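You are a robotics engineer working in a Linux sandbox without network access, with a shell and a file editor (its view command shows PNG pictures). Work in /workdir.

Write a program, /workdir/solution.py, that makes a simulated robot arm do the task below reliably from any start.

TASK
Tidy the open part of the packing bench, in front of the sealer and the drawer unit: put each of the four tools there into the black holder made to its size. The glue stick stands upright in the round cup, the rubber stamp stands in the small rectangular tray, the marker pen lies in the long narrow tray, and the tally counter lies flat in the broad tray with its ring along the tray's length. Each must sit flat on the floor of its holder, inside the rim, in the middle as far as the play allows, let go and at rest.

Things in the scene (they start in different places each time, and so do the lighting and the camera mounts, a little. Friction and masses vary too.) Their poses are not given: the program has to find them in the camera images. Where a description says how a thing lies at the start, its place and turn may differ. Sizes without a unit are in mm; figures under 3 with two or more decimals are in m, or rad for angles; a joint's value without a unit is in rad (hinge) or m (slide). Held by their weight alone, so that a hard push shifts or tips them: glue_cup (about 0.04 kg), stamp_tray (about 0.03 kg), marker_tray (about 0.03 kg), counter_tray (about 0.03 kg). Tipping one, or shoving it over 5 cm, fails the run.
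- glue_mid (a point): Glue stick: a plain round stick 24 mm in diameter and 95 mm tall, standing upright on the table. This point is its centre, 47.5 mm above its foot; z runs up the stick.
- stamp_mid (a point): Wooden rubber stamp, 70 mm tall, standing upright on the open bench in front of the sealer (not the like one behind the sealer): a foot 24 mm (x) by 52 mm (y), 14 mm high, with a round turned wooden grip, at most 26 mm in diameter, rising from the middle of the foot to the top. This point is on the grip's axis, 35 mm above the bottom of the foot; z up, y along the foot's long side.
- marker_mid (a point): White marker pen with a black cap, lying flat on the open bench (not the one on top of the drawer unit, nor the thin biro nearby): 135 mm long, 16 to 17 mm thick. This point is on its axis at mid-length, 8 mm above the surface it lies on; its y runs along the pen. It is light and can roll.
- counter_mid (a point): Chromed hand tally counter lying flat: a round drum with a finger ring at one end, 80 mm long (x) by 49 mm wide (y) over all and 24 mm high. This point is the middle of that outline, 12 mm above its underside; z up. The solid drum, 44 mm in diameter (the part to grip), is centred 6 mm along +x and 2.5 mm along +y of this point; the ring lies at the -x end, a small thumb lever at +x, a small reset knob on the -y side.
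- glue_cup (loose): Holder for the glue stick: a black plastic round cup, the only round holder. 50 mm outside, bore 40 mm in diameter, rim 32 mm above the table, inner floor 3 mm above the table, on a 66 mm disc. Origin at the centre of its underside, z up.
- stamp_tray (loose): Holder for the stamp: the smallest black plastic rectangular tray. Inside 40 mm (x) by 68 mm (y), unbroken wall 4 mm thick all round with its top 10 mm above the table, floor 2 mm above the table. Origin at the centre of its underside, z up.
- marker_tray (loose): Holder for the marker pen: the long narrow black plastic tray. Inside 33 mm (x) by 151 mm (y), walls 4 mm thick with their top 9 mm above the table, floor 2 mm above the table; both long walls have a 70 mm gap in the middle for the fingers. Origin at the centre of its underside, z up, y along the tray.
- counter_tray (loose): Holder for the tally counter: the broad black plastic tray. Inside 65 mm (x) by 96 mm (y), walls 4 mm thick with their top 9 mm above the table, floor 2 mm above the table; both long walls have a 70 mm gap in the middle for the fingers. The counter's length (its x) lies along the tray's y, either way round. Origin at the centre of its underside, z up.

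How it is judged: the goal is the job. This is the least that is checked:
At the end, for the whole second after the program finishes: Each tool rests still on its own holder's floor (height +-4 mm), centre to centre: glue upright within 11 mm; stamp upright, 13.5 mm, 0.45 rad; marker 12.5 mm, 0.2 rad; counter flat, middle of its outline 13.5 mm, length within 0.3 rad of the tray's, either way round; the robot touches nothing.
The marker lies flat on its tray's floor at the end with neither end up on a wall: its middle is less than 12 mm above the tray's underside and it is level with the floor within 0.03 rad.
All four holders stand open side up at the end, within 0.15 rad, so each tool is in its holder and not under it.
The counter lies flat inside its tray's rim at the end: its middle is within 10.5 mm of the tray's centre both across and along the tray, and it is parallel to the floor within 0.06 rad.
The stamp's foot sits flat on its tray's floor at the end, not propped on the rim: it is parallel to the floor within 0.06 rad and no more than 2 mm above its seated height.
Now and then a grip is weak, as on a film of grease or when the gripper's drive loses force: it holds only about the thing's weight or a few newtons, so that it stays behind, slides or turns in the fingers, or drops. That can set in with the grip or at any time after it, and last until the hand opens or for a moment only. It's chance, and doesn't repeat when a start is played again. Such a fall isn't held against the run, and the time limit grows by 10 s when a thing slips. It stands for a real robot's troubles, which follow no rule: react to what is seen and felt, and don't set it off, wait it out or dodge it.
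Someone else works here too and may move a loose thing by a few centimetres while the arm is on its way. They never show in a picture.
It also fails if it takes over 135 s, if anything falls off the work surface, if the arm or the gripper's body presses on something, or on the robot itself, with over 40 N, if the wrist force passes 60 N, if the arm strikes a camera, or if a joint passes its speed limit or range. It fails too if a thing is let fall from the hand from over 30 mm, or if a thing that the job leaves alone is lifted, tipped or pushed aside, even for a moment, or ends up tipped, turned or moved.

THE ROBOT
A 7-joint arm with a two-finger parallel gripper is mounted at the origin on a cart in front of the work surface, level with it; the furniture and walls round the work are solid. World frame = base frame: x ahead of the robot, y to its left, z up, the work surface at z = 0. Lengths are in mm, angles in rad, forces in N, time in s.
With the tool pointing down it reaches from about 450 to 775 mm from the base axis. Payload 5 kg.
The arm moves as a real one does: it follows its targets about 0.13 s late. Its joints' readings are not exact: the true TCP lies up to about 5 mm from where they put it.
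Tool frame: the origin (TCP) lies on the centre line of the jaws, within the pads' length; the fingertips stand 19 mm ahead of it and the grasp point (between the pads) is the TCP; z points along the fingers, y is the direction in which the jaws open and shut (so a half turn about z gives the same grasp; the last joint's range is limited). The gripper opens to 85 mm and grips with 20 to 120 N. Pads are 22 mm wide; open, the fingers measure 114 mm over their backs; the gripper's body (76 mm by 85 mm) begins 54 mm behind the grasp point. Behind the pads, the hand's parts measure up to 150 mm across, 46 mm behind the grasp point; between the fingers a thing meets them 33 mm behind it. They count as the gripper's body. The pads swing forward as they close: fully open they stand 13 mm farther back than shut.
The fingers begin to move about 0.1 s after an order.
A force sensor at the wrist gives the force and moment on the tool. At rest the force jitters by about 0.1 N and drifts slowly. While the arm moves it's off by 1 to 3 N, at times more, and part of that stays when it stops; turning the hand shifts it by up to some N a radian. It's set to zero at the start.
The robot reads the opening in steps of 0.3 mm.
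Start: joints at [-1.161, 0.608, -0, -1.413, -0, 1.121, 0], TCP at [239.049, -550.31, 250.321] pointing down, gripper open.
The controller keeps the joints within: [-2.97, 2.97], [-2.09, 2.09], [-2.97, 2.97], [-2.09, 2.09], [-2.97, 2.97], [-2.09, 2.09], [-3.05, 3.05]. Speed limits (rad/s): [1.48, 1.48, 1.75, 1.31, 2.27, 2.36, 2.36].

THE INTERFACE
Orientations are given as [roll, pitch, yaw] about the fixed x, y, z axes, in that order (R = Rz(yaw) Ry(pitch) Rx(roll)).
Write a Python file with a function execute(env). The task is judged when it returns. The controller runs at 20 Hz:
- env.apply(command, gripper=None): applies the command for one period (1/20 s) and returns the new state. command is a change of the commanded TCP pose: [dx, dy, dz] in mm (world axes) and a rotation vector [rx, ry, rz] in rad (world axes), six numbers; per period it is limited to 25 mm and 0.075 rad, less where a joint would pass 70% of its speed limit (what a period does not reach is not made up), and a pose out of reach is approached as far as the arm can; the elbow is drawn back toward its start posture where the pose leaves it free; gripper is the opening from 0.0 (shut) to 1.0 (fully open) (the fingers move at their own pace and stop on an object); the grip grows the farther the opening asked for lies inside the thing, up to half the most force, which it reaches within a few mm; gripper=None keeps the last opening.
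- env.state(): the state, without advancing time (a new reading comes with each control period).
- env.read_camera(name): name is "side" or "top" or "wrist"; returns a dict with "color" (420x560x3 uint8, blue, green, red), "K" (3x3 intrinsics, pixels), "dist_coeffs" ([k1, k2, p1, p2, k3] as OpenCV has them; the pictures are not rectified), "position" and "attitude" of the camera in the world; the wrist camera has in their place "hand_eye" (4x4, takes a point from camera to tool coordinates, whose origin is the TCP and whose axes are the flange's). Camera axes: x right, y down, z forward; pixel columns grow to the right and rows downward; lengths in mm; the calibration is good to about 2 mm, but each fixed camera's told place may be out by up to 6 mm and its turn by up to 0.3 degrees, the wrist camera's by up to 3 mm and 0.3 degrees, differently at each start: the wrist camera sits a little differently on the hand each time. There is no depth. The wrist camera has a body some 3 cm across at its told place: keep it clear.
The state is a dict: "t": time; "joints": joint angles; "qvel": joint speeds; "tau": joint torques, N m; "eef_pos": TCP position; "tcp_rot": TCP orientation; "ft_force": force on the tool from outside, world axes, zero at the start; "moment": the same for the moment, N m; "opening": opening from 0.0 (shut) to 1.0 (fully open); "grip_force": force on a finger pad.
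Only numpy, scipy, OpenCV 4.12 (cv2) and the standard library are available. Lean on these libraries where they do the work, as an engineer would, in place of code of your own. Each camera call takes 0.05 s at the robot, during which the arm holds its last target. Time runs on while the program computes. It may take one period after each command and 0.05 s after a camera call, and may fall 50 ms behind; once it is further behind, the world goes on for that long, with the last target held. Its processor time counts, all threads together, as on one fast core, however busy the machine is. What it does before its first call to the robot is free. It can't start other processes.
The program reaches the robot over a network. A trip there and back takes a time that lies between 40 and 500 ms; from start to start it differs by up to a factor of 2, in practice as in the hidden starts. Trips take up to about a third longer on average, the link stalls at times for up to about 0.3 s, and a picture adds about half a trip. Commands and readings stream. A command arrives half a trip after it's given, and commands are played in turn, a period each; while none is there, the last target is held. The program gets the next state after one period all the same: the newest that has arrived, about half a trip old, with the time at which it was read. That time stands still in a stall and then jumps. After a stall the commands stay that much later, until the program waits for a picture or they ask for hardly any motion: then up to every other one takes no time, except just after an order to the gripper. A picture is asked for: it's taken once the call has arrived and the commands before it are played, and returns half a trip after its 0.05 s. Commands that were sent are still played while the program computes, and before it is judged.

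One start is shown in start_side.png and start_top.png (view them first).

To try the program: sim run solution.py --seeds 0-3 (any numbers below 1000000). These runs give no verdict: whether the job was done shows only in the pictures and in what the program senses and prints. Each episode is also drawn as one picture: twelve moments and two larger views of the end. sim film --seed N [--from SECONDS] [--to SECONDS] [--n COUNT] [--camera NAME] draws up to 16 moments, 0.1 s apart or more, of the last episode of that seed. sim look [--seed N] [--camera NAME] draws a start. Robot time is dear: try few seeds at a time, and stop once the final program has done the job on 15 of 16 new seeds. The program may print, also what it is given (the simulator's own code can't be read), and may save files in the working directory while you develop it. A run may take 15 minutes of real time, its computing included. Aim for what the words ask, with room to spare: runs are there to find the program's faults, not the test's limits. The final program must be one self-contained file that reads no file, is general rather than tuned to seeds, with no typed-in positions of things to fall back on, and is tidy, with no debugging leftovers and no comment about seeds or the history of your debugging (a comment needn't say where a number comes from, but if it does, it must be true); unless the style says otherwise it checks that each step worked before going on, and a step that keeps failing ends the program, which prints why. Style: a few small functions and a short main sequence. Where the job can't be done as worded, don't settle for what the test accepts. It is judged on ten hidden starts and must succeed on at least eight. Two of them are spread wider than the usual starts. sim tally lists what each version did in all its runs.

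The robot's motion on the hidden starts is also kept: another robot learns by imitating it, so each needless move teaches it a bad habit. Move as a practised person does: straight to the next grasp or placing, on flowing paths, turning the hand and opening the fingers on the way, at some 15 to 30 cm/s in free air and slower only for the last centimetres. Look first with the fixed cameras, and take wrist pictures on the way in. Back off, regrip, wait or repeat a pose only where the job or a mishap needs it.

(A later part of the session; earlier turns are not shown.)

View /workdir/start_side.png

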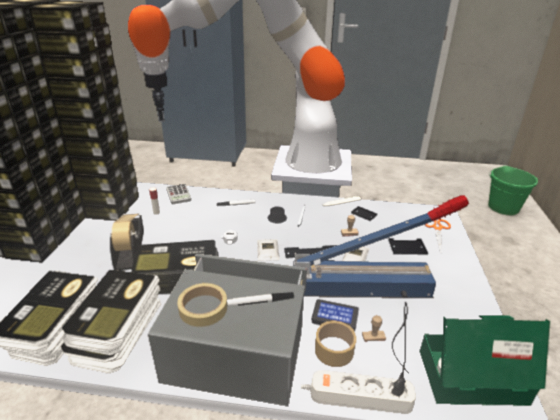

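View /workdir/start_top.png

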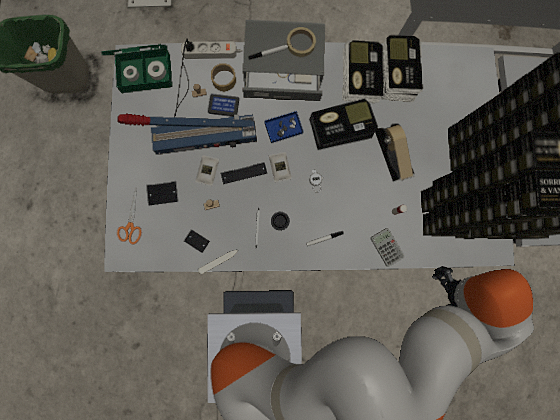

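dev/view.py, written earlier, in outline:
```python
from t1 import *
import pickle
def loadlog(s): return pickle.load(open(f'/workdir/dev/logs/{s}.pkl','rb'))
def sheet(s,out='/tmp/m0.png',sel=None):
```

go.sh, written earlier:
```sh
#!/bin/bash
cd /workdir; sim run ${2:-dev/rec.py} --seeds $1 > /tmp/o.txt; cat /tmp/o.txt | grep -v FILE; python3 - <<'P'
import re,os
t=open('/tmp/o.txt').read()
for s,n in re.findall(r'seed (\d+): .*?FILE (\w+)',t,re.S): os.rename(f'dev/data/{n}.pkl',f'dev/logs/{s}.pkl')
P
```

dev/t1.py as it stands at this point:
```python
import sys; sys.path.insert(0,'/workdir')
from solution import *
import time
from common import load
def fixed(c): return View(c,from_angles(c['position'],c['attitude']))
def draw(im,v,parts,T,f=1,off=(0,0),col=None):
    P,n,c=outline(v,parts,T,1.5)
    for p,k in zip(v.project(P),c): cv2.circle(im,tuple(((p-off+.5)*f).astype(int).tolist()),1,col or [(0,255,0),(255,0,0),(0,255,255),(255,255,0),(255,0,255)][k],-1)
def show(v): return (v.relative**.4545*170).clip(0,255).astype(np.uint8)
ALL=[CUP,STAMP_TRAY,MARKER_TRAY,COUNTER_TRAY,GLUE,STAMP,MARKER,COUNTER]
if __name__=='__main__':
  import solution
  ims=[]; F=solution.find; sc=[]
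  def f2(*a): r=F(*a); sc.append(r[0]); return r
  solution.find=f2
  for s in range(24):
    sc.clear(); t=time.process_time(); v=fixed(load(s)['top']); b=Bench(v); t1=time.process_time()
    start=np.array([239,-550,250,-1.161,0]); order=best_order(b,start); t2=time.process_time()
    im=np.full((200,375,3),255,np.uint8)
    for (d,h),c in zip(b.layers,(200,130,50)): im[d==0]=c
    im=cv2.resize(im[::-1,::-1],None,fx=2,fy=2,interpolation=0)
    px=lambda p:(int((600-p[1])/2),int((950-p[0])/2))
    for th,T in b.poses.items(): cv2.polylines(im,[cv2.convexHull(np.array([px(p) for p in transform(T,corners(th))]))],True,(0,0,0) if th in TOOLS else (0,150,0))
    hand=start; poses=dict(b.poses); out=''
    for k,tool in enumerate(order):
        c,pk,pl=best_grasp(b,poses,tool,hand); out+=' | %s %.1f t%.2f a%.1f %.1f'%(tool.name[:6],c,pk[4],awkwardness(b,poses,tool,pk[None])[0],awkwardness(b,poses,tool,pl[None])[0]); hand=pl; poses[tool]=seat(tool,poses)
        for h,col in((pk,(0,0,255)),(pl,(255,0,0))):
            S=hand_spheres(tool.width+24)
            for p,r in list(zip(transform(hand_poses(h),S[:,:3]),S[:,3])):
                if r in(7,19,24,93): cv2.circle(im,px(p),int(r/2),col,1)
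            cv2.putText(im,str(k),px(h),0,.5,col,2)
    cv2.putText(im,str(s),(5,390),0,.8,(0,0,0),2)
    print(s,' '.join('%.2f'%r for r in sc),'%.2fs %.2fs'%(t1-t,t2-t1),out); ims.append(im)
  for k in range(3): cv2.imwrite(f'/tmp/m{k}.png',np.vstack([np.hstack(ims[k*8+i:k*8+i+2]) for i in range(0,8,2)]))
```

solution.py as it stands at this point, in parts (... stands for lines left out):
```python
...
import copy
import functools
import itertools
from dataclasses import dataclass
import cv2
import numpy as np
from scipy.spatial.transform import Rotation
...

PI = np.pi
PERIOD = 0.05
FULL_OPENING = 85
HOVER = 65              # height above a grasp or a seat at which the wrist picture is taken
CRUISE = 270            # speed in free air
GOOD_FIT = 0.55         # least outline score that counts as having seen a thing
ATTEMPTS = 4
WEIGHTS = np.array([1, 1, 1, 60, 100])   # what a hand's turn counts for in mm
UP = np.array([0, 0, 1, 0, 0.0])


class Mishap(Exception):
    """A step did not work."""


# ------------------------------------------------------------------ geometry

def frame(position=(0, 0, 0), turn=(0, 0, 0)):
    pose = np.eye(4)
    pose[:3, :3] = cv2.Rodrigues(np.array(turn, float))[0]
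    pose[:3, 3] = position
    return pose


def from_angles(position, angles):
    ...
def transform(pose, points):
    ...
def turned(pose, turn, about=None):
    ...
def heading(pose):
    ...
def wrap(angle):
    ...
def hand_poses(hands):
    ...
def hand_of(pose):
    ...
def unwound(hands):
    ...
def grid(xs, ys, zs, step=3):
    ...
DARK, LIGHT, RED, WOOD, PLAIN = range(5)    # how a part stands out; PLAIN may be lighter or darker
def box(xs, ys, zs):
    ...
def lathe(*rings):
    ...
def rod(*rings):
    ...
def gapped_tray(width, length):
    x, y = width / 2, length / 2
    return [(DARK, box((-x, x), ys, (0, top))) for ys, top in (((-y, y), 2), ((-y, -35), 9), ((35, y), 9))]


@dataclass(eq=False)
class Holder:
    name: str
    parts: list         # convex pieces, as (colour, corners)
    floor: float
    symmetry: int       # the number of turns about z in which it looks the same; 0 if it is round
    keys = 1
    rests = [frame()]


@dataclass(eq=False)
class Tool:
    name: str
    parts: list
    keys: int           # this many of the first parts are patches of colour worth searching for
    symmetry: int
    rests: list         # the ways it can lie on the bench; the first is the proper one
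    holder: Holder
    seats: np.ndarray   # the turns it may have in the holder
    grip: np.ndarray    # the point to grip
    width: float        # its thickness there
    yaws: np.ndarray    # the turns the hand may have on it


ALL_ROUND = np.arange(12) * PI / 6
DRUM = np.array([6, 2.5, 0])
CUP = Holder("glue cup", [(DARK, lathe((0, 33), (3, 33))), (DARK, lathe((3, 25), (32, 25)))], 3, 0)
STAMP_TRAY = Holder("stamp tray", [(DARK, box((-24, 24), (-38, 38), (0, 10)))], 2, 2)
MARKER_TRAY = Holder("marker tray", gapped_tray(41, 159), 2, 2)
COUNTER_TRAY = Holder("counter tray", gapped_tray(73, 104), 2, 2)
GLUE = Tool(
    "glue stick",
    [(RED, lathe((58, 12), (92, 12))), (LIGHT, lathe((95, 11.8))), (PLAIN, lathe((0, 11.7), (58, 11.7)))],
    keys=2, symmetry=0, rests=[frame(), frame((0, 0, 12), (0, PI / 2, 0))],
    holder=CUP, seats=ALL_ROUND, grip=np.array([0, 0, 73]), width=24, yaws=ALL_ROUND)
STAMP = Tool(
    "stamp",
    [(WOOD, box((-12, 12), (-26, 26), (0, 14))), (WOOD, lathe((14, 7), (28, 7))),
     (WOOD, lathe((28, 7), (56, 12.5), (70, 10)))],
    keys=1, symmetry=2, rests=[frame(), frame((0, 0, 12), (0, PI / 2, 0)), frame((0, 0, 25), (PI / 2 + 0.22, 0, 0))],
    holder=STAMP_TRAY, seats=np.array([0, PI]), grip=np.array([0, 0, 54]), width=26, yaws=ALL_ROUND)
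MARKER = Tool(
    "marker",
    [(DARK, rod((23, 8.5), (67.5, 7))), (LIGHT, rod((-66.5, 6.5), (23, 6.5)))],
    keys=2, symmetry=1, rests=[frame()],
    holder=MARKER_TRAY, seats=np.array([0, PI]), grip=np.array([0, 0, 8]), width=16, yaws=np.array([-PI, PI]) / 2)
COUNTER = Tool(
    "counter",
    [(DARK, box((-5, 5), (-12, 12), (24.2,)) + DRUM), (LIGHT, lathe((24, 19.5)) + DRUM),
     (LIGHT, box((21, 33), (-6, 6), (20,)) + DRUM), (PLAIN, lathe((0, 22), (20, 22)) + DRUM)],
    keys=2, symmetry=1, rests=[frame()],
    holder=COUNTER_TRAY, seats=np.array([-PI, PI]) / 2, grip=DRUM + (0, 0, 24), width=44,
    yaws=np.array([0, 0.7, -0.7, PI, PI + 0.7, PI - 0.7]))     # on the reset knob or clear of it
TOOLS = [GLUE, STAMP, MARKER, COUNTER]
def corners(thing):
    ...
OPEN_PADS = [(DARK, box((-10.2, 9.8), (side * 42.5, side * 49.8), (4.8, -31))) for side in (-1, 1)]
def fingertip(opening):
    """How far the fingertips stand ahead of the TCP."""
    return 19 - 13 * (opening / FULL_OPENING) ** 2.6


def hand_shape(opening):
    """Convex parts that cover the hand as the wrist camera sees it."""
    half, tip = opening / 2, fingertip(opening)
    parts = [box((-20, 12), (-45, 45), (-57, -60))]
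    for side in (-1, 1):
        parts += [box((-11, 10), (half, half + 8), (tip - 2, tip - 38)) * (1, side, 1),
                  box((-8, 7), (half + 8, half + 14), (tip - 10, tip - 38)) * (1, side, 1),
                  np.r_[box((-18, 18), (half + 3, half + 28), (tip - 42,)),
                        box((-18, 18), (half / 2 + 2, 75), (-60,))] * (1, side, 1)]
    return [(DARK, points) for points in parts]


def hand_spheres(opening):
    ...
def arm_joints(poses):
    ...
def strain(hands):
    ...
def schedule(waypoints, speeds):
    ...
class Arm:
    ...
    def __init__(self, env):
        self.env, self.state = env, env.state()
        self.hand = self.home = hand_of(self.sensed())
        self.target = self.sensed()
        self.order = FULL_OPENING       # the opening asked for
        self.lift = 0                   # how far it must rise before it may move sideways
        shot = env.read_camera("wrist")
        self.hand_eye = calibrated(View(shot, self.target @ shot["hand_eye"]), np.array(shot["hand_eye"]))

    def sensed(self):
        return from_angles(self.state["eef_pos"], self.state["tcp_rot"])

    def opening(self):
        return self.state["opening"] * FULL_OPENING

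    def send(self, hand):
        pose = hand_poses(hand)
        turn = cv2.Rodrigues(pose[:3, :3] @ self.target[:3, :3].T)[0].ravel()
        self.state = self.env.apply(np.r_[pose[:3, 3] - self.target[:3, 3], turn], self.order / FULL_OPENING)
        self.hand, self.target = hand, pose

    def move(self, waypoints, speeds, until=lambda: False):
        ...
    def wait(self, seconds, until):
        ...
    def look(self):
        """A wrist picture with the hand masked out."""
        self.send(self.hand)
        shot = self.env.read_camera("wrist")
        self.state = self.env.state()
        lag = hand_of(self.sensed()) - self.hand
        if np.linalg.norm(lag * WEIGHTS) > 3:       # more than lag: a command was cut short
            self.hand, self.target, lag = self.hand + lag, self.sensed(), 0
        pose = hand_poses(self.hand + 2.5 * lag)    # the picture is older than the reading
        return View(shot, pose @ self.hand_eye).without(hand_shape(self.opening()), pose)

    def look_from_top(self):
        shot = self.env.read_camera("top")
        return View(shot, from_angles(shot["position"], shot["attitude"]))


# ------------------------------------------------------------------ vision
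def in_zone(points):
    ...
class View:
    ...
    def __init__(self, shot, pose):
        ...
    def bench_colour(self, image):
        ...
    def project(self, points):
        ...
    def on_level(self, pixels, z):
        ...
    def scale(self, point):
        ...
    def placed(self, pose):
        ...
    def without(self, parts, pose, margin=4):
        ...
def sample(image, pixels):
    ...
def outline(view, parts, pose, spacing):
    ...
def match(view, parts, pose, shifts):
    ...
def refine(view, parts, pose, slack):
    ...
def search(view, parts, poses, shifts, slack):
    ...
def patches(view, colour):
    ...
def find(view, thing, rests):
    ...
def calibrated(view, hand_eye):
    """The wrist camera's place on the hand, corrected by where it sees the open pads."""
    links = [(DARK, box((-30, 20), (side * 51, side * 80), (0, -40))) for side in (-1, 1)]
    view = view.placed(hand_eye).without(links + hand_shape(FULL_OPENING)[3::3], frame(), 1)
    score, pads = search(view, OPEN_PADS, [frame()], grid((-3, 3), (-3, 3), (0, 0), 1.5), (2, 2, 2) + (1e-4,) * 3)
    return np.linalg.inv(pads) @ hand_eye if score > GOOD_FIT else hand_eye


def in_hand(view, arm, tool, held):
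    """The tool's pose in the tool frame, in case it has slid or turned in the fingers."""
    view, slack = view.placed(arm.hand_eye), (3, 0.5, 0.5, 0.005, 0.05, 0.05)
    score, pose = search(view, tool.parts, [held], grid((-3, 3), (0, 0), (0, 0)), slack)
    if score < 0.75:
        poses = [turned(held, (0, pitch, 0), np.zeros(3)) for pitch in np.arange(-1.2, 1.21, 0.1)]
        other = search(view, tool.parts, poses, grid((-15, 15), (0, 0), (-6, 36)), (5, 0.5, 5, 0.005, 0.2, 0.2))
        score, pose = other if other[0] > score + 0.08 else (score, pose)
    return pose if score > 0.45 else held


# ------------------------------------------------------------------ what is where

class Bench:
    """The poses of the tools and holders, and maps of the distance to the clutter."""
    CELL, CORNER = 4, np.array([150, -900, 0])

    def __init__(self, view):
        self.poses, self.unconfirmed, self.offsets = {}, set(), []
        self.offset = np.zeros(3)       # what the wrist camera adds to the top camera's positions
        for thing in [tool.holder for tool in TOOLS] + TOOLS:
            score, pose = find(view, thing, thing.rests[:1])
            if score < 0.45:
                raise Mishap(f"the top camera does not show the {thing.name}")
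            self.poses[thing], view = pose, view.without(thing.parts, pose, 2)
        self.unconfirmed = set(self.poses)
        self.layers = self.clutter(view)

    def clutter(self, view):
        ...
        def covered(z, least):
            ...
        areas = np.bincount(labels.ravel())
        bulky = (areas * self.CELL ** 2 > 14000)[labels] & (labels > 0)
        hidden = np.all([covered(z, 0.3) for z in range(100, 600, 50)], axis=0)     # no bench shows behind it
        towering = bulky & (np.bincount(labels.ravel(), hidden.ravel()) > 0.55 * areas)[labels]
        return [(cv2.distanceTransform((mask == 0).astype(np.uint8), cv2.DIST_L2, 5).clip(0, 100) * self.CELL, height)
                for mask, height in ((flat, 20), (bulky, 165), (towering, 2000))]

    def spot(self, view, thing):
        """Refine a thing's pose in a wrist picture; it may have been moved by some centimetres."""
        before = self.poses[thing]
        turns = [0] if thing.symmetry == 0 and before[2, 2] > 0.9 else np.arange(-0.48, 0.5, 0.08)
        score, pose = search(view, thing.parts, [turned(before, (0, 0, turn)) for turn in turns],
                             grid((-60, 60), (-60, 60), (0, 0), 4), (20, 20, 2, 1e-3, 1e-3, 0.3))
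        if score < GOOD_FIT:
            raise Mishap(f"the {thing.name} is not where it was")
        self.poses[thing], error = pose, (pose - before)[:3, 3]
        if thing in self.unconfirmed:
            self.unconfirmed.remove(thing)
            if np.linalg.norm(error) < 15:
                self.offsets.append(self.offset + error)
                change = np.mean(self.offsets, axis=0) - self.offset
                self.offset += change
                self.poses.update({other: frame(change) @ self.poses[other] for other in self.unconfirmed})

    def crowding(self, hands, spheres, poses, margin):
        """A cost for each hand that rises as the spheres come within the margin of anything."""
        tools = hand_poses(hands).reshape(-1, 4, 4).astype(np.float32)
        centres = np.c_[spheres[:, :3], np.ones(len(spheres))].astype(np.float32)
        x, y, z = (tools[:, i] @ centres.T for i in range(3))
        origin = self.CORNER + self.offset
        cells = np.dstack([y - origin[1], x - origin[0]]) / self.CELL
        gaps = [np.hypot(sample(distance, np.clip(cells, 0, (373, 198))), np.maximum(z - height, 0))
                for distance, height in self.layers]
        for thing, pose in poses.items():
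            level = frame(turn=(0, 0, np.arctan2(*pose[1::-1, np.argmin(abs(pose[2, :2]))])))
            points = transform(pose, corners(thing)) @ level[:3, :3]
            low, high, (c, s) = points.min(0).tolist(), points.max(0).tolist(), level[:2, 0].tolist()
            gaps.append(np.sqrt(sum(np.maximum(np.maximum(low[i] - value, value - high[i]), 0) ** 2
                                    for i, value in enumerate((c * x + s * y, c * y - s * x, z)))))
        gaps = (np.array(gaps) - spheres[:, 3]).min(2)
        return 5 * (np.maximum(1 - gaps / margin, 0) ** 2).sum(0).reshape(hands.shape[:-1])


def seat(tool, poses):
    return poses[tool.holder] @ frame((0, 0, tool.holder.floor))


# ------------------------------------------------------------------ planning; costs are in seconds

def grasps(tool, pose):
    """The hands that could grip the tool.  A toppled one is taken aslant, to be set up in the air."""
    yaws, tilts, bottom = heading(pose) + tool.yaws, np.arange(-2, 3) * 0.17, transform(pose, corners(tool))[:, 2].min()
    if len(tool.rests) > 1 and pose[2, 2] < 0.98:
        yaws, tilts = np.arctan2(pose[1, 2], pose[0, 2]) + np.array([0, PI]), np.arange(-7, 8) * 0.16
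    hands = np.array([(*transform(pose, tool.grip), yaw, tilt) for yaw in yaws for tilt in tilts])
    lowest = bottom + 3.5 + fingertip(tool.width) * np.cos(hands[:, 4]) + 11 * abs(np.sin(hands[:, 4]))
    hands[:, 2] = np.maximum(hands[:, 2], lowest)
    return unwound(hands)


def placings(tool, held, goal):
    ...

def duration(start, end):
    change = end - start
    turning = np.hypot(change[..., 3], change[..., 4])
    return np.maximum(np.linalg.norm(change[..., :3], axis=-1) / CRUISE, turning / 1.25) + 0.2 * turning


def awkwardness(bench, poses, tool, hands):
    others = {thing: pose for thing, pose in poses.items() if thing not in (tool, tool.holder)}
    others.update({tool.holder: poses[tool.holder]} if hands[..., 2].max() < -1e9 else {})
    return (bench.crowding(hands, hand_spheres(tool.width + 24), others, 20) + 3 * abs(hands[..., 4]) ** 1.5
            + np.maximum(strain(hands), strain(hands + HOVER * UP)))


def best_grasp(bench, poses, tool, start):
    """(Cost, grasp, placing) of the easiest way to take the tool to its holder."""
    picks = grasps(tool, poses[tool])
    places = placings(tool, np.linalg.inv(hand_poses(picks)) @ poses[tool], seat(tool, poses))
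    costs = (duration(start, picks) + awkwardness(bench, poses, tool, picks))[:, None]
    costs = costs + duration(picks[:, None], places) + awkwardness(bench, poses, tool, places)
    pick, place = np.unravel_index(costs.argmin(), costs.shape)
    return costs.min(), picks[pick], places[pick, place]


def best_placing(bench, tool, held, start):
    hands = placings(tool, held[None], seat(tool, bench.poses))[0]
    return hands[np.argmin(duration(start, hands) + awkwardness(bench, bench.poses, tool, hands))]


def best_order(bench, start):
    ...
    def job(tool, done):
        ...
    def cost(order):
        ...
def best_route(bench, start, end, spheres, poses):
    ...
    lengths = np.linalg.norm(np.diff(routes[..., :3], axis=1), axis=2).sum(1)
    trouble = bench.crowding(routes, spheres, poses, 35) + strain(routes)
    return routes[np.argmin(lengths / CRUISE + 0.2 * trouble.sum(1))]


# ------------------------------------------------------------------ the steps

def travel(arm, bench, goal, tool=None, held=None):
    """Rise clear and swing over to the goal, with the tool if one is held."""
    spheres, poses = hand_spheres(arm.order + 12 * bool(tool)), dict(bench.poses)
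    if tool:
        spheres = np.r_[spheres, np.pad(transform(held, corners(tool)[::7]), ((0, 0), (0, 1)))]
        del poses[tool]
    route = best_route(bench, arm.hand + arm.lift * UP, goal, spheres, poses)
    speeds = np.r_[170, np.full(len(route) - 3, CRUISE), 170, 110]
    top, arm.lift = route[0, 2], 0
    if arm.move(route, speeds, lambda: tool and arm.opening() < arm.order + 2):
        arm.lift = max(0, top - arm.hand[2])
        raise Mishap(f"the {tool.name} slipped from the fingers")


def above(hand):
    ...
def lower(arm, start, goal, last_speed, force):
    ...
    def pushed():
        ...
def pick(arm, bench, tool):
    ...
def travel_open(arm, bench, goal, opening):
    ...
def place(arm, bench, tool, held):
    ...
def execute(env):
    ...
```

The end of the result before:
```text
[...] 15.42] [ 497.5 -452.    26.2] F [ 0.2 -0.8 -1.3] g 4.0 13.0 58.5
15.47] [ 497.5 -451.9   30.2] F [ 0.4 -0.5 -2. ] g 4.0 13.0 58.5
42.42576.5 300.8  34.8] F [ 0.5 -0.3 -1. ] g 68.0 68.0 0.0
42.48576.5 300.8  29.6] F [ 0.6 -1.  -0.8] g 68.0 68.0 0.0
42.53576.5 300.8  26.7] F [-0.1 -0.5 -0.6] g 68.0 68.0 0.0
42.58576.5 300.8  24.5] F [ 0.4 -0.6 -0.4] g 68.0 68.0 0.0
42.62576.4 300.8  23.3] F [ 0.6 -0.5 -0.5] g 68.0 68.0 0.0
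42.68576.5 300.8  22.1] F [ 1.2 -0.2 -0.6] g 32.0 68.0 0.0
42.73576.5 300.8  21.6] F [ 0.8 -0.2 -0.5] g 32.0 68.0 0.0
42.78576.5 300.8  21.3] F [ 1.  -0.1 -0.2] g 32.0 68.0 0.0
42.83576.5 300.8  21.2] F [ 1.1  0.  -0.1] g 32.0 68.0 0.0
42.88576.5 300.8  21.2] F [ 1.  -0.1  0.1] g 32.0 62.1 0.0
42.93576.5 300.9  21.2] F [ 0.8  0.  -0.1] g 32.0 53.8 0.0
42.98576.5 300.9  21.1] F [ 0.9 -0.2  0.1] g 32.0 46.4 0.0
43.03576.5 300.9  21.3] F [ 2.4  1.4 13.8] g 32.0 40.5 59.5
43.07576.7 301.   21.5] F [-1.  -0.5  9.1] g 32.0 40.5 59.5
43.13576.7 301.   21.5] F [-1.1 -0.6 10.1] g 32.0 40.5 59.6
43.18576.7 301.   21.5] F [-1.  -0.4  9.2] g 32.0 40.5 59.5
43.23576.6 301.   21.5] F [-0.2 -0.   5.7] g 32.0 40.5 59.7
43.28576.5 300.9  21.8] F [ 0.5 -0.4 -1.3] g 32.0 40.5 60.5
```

```bash
cd /workdir; python3 - <<'E'
s=open('solution.py').read()
def rep(a,b,n=1):
    global s
    assert s.count(a)==n,(s.count(a),a); s=s.replace(a,b)
rep('''class Mishap(Exception):
    """A step did not work."""
''','''class Mishap(Exception):
    """A step did not work, and the tool can be taken again."""


class Stuck(Exception):
    """The job cannot go on."""
''')
rep("ATTEMPTS = 4\n","ATTEMPTS = 4\nPLAY = 22               # how much wider than a tool the fingers open\nLIGHT_GRIP = 12         # lets a tool give way in the fingers when it meets the floor\n")
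rep('''    yaws: np.ndarray    # the turns the hand may have on it
''','''    springiness: float  # the most that the grip's force on it changes for each mm of opening
    yaws: np.ndarray    # the turns the hand may have on it

    @property
    def stands(self):
        return len(self.rests) > 1
''')
rep("width=24, yaws","width=24, springiness=55, yaws")
rep("width=26, yaws","width=26, springiness=20, yaws")
rep("width=16, yaws=np.array([-PI, PI]) / 2)","width=16, springiness=20,\n    yaws=np.array([-PI, PI]) / 2)")
rep("width=44,\n","width=44, springiness=22,\n")
rep("rod((23, 8.5), (67.5, 7))","rod((22.8, 8.4), (67, 7))"); rep("rod((-66.5, 6.5), (23, 6.5))","rod((-65.8, 6.5), (22.8, 6.5))")
rep("return 19 - 13 *","return 20 - 13 *")
rep("(tip - 2, tip - 38))","(tip - 3, tip - 38))")
rep('''"""A wrist picture with the hand masked out."""''','''"""A wrist picture, once the arm has all but caught up."""''')
rep('''        return View(shot, pose @ self.hand_eye).without(hand_shape(self.opening()), pose)

    def look_from_top(self):
        shot = self.env.read_camera("top")
''','''        return View(shot, pose @ self.hand_eye)

    def past_hand(self, view):
        return view.without(hand_shape(self.opening()), view.pose @ np.linalg.inv(self.hand_eye))

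    def look_from(self, camera):
        shot = self.env.read_camera(camera)
''')
rep('''    def send(self, hand):
''','''    def holding(self):
        return self.state["grip_force"] > 0.3 or self.opening() > self.order + 1

    def send(self, hand):
''')
a=s.index("def in_hand("); b=s.index("# ------------------------------------------------------------------ what is where")
s=s[:a]+'''def in_hand(view, hand_eye, tool, held):
    """The tool's pose in the tool frame, in case it has slid or turned in the fingers."""
    view = view.placed(hand_eye).without(hand_shape(0)[:1], frame())
    slack = (3, 0.3, 2, 0.003, 0.05, 0.05) if tool.stands else (3, 0.3, 0.1, 0.003, 0.003, 0.05)
    score, pose = search(view, tool.parts, [held], grid((-3, 3), (0, 0), (0, 0)), slack)
    if score < 0.75:
        poses = [turned(held, (0, pitch, 0), np.zeros(3)) for pitch in np.arange(-1.2, 1.21, 0.1)]
        other = search(view, tool.parts, poses, grid((-15, 15), (0, 0), (-6, 36)), (5, 0.3, 5, 0.003, 0.2, 0.2))
        score, pose = other if other[0] > score + 0.12 else (score, pose)
    return pose if score > 0.45 else held


def find_near(view, thing, pose, radius):
    """The best fit, as (score, pose), of a thing that may have been shifted and turned on the bench."""
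    turns = [0] if thing.symmetry == 0 and pose[2, 2] > 0.9 else np.arange(-radius, radius + 1, 10) * 0.008
    return search(view, thing.parts, [turned(pose, (0, 0, turn)) for turn in turns],
                  grid((-radius, radius), (-radius, radius), (0, 0), 4), (20, 20, 2, 1e-3, 1e-3, 0.3))


'''+s[b:]
rep('raise Mishap(f"the top camera does not show','raise Stuck(f"the top camera does not show')
rep("self.poses, self.unconfirmed, self.offsets = {}, set(), []","self.poses, self.offsets = {}, []")
a=s.index("    def spot("); b=s.index("        if thing in self.unconfirmed:")
s=s[:a]+'''    def spot(self, view, thing):
        """Refine a thing's pose in a wrist picture, wherever it has got to; False if it does not show."""
        score, pose = find_near(view, thing, self.poses[thing], 60)
        if score < 0.72:
            rough_score, rough = find(view, thing, thing.rests)
            if rough_score > score:
                score, pose = find_near(view, thing, frame((0, 0, self.offset[2])) @ rough, 20)
        if score < GOOD_FIT:
            return False
        self.poses[thing], error = pose, (pose - self.poses[thing])[:3, 3]
'''+s[b:]
rep('''for other in self.unconfirmed})
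''','''for other in self.unconfirmed})
        return True

    def recover(self, view, thing):
        """Look for a lost thing all over a fixed camera's picture; False if it does not show."""
        score, pose = find(view, thing, thing.rests)
        if score > GOOD_FIT:
            self.poses[thing] = frame(self.offset) @ pose
            self.unconfirmed.discard(thing)
        return score > GOOD_FIT
''')
rep('''        for thing, pose in poses.items():
            level''','''        gaps.append(np.where(spheres[:, 3] > 18, z, 1000))     # the bench itself, which only the fingers may near
        for thing, pose in poses.items():
            level''')
rep('''    return poses[tool.holder] @ frame((0, 0, tool.holder.floor))
''','''    return poses[tool.holder] @ frame((0, 0, tool.holder.floor))


def seated(tool, poses):
    """Whether the tool is on its holder's floor, square and near the middle."""
    error = np.linalg.inv(seat(tool, poses)) @ poses[tool]
    square = tool.symmetry == 0 or abs(wrap(heading(error) - tool.seats)).min() < 0.12
    return square and error[2, 2] > 0.99 and np.hypot(*error[:2, 3]) < 8 and abs(error[2, 3]) < 5
''')
rep("if len(tool.rests) > 1 and pose","if tool.stands and pose")
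rep('''def awkwardness(bench, poses, tool, hands):
    others = {thing: pose for thing, pose in poses.items() if thing not in (tool, tool.holder)}
    others.update({tool.holder: poses[tool.holder]} if hands[..., 2].max() < -1e9 else {})
    return (bench.crowding(hands, hand_spheres(tool.width + 24), others, 20) + 3 * abs(hands[..., 4]) ** 1.5
            + np.maximum(strain(hands), strain(hands + HOVER * UP)))
''','''def above(hands):
    """Where to look from before coming down to these hands; drawn back if the fingers would hide the spot."""
    back = HOVER * np.tan(hands[..., 4:].clip(0, 1)) * (hands[..., 4:] > 0.4)
    return hands + HOVER * UP - back * (np.cos(hands[..., 3:4]) * np.eye(5)[0] + np.sin(hands[..., 3:4]) * np.eye(5)[1])


def awkwardness(bench, poses, tool, hands, ignored):
    others = {thing: pose for thing, pose in poses.items() if thing not in ignored}
    return (bench.crowding(hands, hand_spheres(tool.width + PLAY), others, 20) + 3 * abs(hands[..., 4]) ** 1.5
            + np.maximum(strain(hands), strain(above(hands))))
''')
rep("awkwardness(bench, poses, tool, picks))","awkwardness(bench, poses, tool, picks, [tool]))")
rep("awkwardness(bench, poses, tool, places)","awkwardness(bench, poses, tool, places, [tool, tool.holder])")
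rep("awkwardness(bench, bench.poses, tool, hands))]","awkwardness(bench, bench.poses, tool, hands, [tool, tool.holder]))]")
a=s.index("def travel(arm")
s=s[:a]+'''def travel(arm, bench, goal, tool=None, held=None):
    """Rise clear and swing over to the goal, with the tool if one is held."""
    spheres, poses = hand_spheres(max(arm.order, arm.opening())), dict(bench.poses)
    if tool:
        spheres = np.r_[spheres, np.pad(transform(held, corners(tool)[::7]), ((0, 0), (0, 1)))]
        del poses[tool]
    route = best_route(bench, np.maximum(arm.hand, np.where(UP, arm.clear_height, -np.inf)), goal, spheres, poses)
    if arm.move(route, np.r_[170, np.full(len(route) - 3, CRUISE), 170, 110], lambda: tool and not arm.holding()):
        raise Mishap(f"the {tool.name} slipped from the fingers")
    arm.clear_height = 0


def lower(arm, goal, tool=None):
    """Line up and come down to the goal, easing the grip on a held tool; False if that was cut short."""
    idle, arm.clear_height = arm.state["ft_force"][2], goal[2] + HOVER

    def interrupted():
        if tool and arm.hand[2] < goal[2] + 36:
            arm.order = arm.opening() + (arm.state["grip_force"] - LIGHT_GRIP) / tool.springiness - 0.1
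        return arm.state["ft_force"][2] > idle + 6 or (tool and not arm.holding())

    return not arm.move(goal + np.outer([48, 9, 0], UP), np.array([130, 130, 45]), interrupted)


def lined_up(arm, hand):
    return np.linalg.norm((above(hand) - arm.hand) * WEIGHTS) < 25


def pick(arm, bench, tool):
    """Grip the tool and return its pose in the tool frame."""
    hand = best_grasp(bench, bench.poses, tool, arm.hand)[1]
    for _ in range(ATTEMPTS):
        arm.ready = tool.width + PLAY
        travel(arm, bench, above(hand))
        if not bench.spot(arm.past_hand(arm.look()), tool):
            raise Mishap(f"the {tool.name} is not where it was")
        hand = best_grasp(bench, bench.poses, tool, arm.hand)[1]
        if lined_up(arm, hand):
            break
    else:
        raise Mishap(f"the {tool.name} does not keep still")
    if not lower(arm, hand):
        raise Mishap(f"the fingers met something on the way to the {tool.name}")
    arm.order = tool.width - 9
    if not arm.wait(1.2, lambda: arm.state["grip_force"] > 40) or not -7 < arm.opening() - tool.width < 7:
        raise Mishap(f"no firm grip on the {tool.name}")
    return np.linalg.inv(arm.target) @ bench.poses[tool]


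def place(arm, bench, tool, held):
    """Carry the tool to its holder and set it on the floor; return its last pose in the tool frame."""
    hand = best_placing(bench, tool, held, arm.hand)
    for _ in range(ATTEMPTS):
        travel(arm, bench, above(hand), tool, held)
        view = arm.look()
        held = in_hand(view, arm.hand_eye, tool, held)
        if not bench.spot(arm.past_hand(view).without(tool.parts, arm.target @ held, 6), tool.holder):
            locate(arm, bench, tool.holder, tool, held)
        hand = best_placing(bench, tool, held, arm.hand)
        if lined_up(arm, hand) and lower(arm, hand + 0.5 * UP, tool):
            return held
        if not arm.holding():
            raise Mishap(f"the {tool.name} slipped from the fingers")
        arm.order = tool.width - 9
    raise Stuck(f"the {tool.name} does not go down into the {tool.holder.name}")


def release(arm, bench, tool, held):
    """Let go, and check in a picture that the tool sits in its holder."""
    arm.order = tool.width + PLAY
    if not arm.wait(1.2, lambda: arm.opening() > tool.width + 6):
        raise Stuck("the fingers do not open")
    view = arm.past_hand(arm.look())
    score, pose = search(view, tool.parts, [arm.target @ held], grid((-9, 9), (-9, 9), (0, 0)),
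                         (5, 5, 0.1, 1e-3, 1e-3, 0.1))
    bench.poses[tool] = pose
    if score < 0.45 or not seated(tool, bench.poses):
        raise Mishap(f"the {tool.name} does not seem to sit in the {tool.holder.name}")


def locate(arm, bench, thing, tool=None, held=None):
    """Find a thing again: from where the hand is, with the fixed cameras, and last with the arm drawn aside."""
    if not tool:
        arm.move([np.maximum(arm.hand, np.where(UP, arm.clear_height, -np.inf))], 170)
        if bench.spot(arm.past_hand(arm.look()), thing):
            return
    if any(bench.recover(arm.look_from(camera), thing) for camera in ("top", "side")):
        return
    travel(arm, bench, arm.home, tool, held)
    if not bench.recover(arm.look_from("top"), thing):
        raise Stuck(f"the {thing.name} is nowhere to be seen")


def put_away(arm, bench, tool):
    for _ in range(ATTEMPTS):
        try:
            held = pick(arm, bench, tool)
            held = place(arm, bench, tool, held)
            return release(arm, bench, tool, held)
        except Mishap as mishap:
            print(f"Mishap: {mishap}")
            arm.order = tool.width + PLAY
            arm.wait(1.2, lambda: arm.opening() > tool.width + 6)
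            locate(arm, bench, tool)
            if seated(tool, bench.poses):
                return
    raise Stuck(f"the {tool.name} could not be put away in {ATTEMPTS} tries")


def execute(env):
    arm = Arm(env)
    try:
        bench = Bench(arm.look_from("top"))
        for tool in best_order(bench, arm.hand):
            put_away(arm, bench, tool)
        arm.move([np.maximum(arm.hand, np.where(UP, arm.clear_height, -np.inf))], 170)
    except Stuck as reason:
        print(f"Giving up: {reason}")
'''
s=s.replace("np.maximum(arm.hand, np.where(UP, arm.clear_height, -np.inf))","arm.risen()")
rep("        self.lift = 0                   # how far it must rise before it may move sideways\n","        self.clear_height = 0           # how high it must be before it may move sideways\n")
rep('''    def holding(self):''','''    def risen(self):
        return self.hand + max(0, self.clear_height - self.hand[2]) * UP

    def holding(self):''')
rep('''        arm.ready = tool.width + PLAY
        travel(arm, bench, above(hand))
''','''        travel(arm, bench, above(hand), opening=tool.width + PLAY)
''')
rep('''def travel(arm, bench, goal, tool=None, held=None):
    """Rise clear and swing over to the goal, with the tool if one is held."""
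    spheres, poses = hand_spheres(max(arm.order, arm.opening())), dict(bench.poses)''','''def travel(arm, bench, goal, tool=None, held=None, opening=0):
    """Rise clear and swing over to the goal, either with a held tool or setting the fingers' opening."""
    def dropped():
        if opening and arm.hand[2] > min(route[0, 2], goal[2]) - 5:
            arm.order = opening
        return tool and not arm.holding()

    spheres, poses = hand_spheres(max(opening, arm.opening())), dict(bench.poses)''')
rep("lambda: tool and not arm.holding()):\n        raise","dropped):\n        raise")
open('solution.py','w').write(s)
E
sed -i 's/awkwardness(b,poses,tool,pk\[None\])/awkwardness(b,poses,tool,pk[None],[tool])/; s/awkwardness(b,poses,tool,pl\[None\])/awkwardness(b,poses,tool,pl[None],[tool,tool.holder])/' dev/t1.py
cat >> dev/view.py <<'E'
E
cat > dev/summ.py <<'E'
from view import *
np.set_printoptions(suppress=True)
for s in map(int,sys.argv[1:]):
    log,pics,fits=loadlog(s); print('== seed',s)
    T=np.array([l[2]['t'] for l in log]); G=np.array([l[2]['grip_force'] for l in log]); F=np.array([l[2]['ft_force'] for l in log]); O=np.array([l[1] for l in log])*85
    for i,(n,c,a,b,k) in enumerate(pics):
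        if i<2: continue
        out='%2d %5.1f %s'%(i,b['t'],n[0])
        for j,name,sc,P,_,_ in fits:
            if j==i: out+=' | %s %.2f %s %s'%(name[:12],sc,P[:3,3].round(1),Rotation.from_matrix(P[:3,:3]).as_euler('xyz').round(2))
        k0=pics[i-1][4]
        if k>k0: out+='  maxF %.0f'%np.linalg.norm(F[k0:k],axis=1).max()+(' grip '+' '.join('%.0f'%g for g in G[max(k0,k-22):k:2]) if G[k0:k].max()>0 and G[k-1]<40 else '')
        print(out)
E
dev/go.sh 1-3; cd dev; python3 summ.py 1 2 3
```

```text
seed 1: ran (36.12 s, 0.92 s of it while the program computed)
  peaks (forces smoothed over 0.04 s; joint_speed as a share of its limit): {'wrist_N': 15.39, 'joint_speed': 0.53}
  printed:
seed 2: stopped at 22.47 s: the force at the wrist passed 60 N (22.47 s, 0.88 s of it while the program computed)
  peaks (forces smoothed over 0.04 s; joint_speed as a share of its limit): {'wrist_N': 62.13, 'joint_speed': 0.56}; upsets: ['glue was moved 19 mm at 2.7 s']
seed 3: ran (48.34 s, 5.76 s of it while the program computed)
  peaks (forces smoothed over 0.04 s; joint_speed as a share of its limit): {'wrist_N': 49.01, 'joint_speed': 0.56}; upsets: ['glue was moved 25 mm at 2.7 s']
  printed:
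    solution.py:415: RuntimeWarning: divide by zero encountered in divide
      u, v, (du, dv) = u / depth, v / depth, across[rows].T
    Mishap: the counter slipped from the fingers
    Mishap: the glue stick slipped from the fingers
seed 1 drawn, picture: /workdir/pics/film_30_1.png
seed 2 drawn, picture: /workdir/pics/film_30_2.png
seed 3 drawn, picture: /workdir/pics/film_30_3.png
3 run
== seed 1
 2   3.2 w | marker 0.78 [ 435.8 -218.8   -1.6] [-0.    0.   -3.12]  maxF 2
 3   7.4 w | marker 0.65 [ 0.  -0.5 22.9] [-3.14  0.    1.57] | marker 0.75 [ 8.2 -0.7 21.2] [-2.86 -0.    1.62] | marker tray 0.89 [502.3 113.7   0.9] [ 0.   -0.    3.05]  maxF 26
 4   9.1 w | marker 0.58 [502.3 112.6   3.4] [-0.   -0.    3.08]  maxF 2 grip 58 58 58 58 7 7 7 9 9 9 0
 5  11.0 w | stamp 0.96 [475.  -59.3  -2.1] [-0.   -0.    1.56]  maxF 2
 6  14.9 w | stamp 0.80 [-0.8 -0.5 53. ] [-3.13  0.03 -2.62] | stamp tray 0.95 [609.3 280.9   1.9] [-0.   -0.   -2.42]  maxF 19
 7  16.6 w | stamp 0.89 [608.9 279.4   4.4] [-0.   -0.    0.76]  maxF 2 grip 59 59 59 25 8 8 19 10 10 11 0
 8  18.6 w | counter 0.91 [579.2  83.2  -1.6] [ 0.    0.   -1.22]  maxF 3
 9  23.6 w | counter 0.93 [-7.8  5.4 23.1] [-3.03 -0.13 -0.69] | counter tray 0.94 [ 509.3 -504.9    1.8] [ 0.    0.   -3.09]  maxF 15
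10  25.4 w | counter 0.96 [ 508.  -505.6    4.3] [ 0.   -0.   -1.52]  maxF 2 grip 61 61 61 61 1 1 4 9 9 11 0
11  27.8 w | glue stick 0.90 [ 555.  -232.1   -0.9] [ 0.   -0.   -0.07]  maxF 5
12  32.2 w | glue stick 0.87 [ 0.  -0.2 71. ] [-3.12  0.01 -2.08] | glue cup 0.98 [409.5 229.2   1.1] [-0.    0.    0.01]  maxF 5
13  33.9 w | glue stick 0.72 [406.3 225.7   4.6] [ 0.    0.   -0.01]  maxF 2 grip 59 59 59 59 37 15 15 13 11 11 0
== seed 2
 2   3.4 w | counter 0.92 [ 496.  -396.4   -2.4] [-0.   -0.   -1.08]  maxF 3
 3   8.8 w | counter 0.89 [-6.6  1.9 23.9] [-3.14 -0.   -0.01] | counter tray 0.95 [367.4 315.6   1.5] [-0.    0.   -3.11]  maxF 8
 4  10.7 w | counter 0.00 [ 435.7 -432.4   -2.4] [-0.   -0.   -1.56] | counter 0.81 [372.1 307.1   0. ] [-0.   -0.    1.51] | counter 0.85 [372.3 306.8   0.9] [-0.   -0.    1.56]  maxF 4 grip 0 0 2 0 0 0 0 0 0 0 0
 5  15.7 w | counter 0.87 [372.6 307.1   0.5] [-0.   -0.    1.62]  maxF 1
 6  18.2 w | counter 0.84 [ 6.1 -2.4 24. ] [ 3.14  0.   -3.06] | counter tray 0.96 [367.4 315.6   2.5] [-0.    0.   -3.12]  maxF 27
 7  19.7 w | counter 0.89 [366.4 313.    4.9] [-0.    0.    1.48]  maxF 2 grip 61 61 61 61 5 5 11 11 11 11 0
 8  22.2 w | marker 0.94 [615.7  45.   -3. ] [-0.   -0.   -2.87]  maxF 3
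 9  25.5 w | marker 0.71 [ 0.9 -0.8 22.9] [-3.14  0.    1.56] | marker 0.72 [13.2 -0.4 18.8] [-2.75  0.    1.62] | marker tray 0.91 [434.9 166.2   0.9] [ 0.   -0.    2.79]  maxF 54
10  27.0 w | marker 0.61 [435.  164.7   3.4] [-0.   -0.    2.79]  maxF 2 grip 59 59 59 59 6 6 8 10 11 11 0
11  28.7 w | stamp 1.00 [524.3 295.1  -6.1] [-0.   -0.    2.52]  maxF 3
12  33.6 w | stamp 0.91 [-1.9 -0.7 54.3] [3.12 0.01 2.09] | stamp tray 0.96 [ 356.5 -290.7    0.9] [ 0.    0.   -3.01]  maxF 7
13  35.1 w | stamp 0.77 [ 357.  -293.     3.4] [-0.    0.   -3.08]  maxF 2 grip 59 59 59 19 4 13 12 8 11 12 0
14  36.7 w | glue stick 0.88 [ 417.2 -149.    -2.1] [ 0.   -0.   -0.01]  maxF 3
15  40.2 w | glue stick 0.87 [ 416.5 -148.    -2.9] [ 0.    0.   -0.05]  maxF 8 grip 1 0 0 0 0 0 0 0 0 0 0
16  41.1 w | glue stick 0.89 [ 417.8 -149.9   -0.8] [ 0.    0.   -0.07]  maxF 2
17  44.7 w | glue stick 0.83 [-0.8 -0.2 72.4] [-3.13 -0.01 -1.04] | glue cup 0.98 [ 603.3 -337.     1.9] [ 0.   -0.   -0.01]  maxF 8
18  46.2 w | glue stick 0.67 [ 603.3 -340.7    5.5] [ 0.   -0.   -0.04]  maxF 1 grip 59 59 59 59 15 15 12 11 11 11 0
Traceback (most recent call last):
  File "/workdir/dev/summ.py", line 4, in <module>
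    log,pics,fits=loadlog(s); print('== seed',s)
                  ~~~~~~~^^^
  File "/workdir/dev/view.py", line 4, in loadlog
    def loadlog(s): return pickle.load(open(f'/workdir/dev/logs/{s}.pkl','rb'))
                                       ~~~~^^^^^^^^^^^^^^^^^^^^^^^^^^^^^^^^^^^
FileNotFoundError: [Errno 2] No such file or directory: '/workdir/dev/logs/3.pkl'
```

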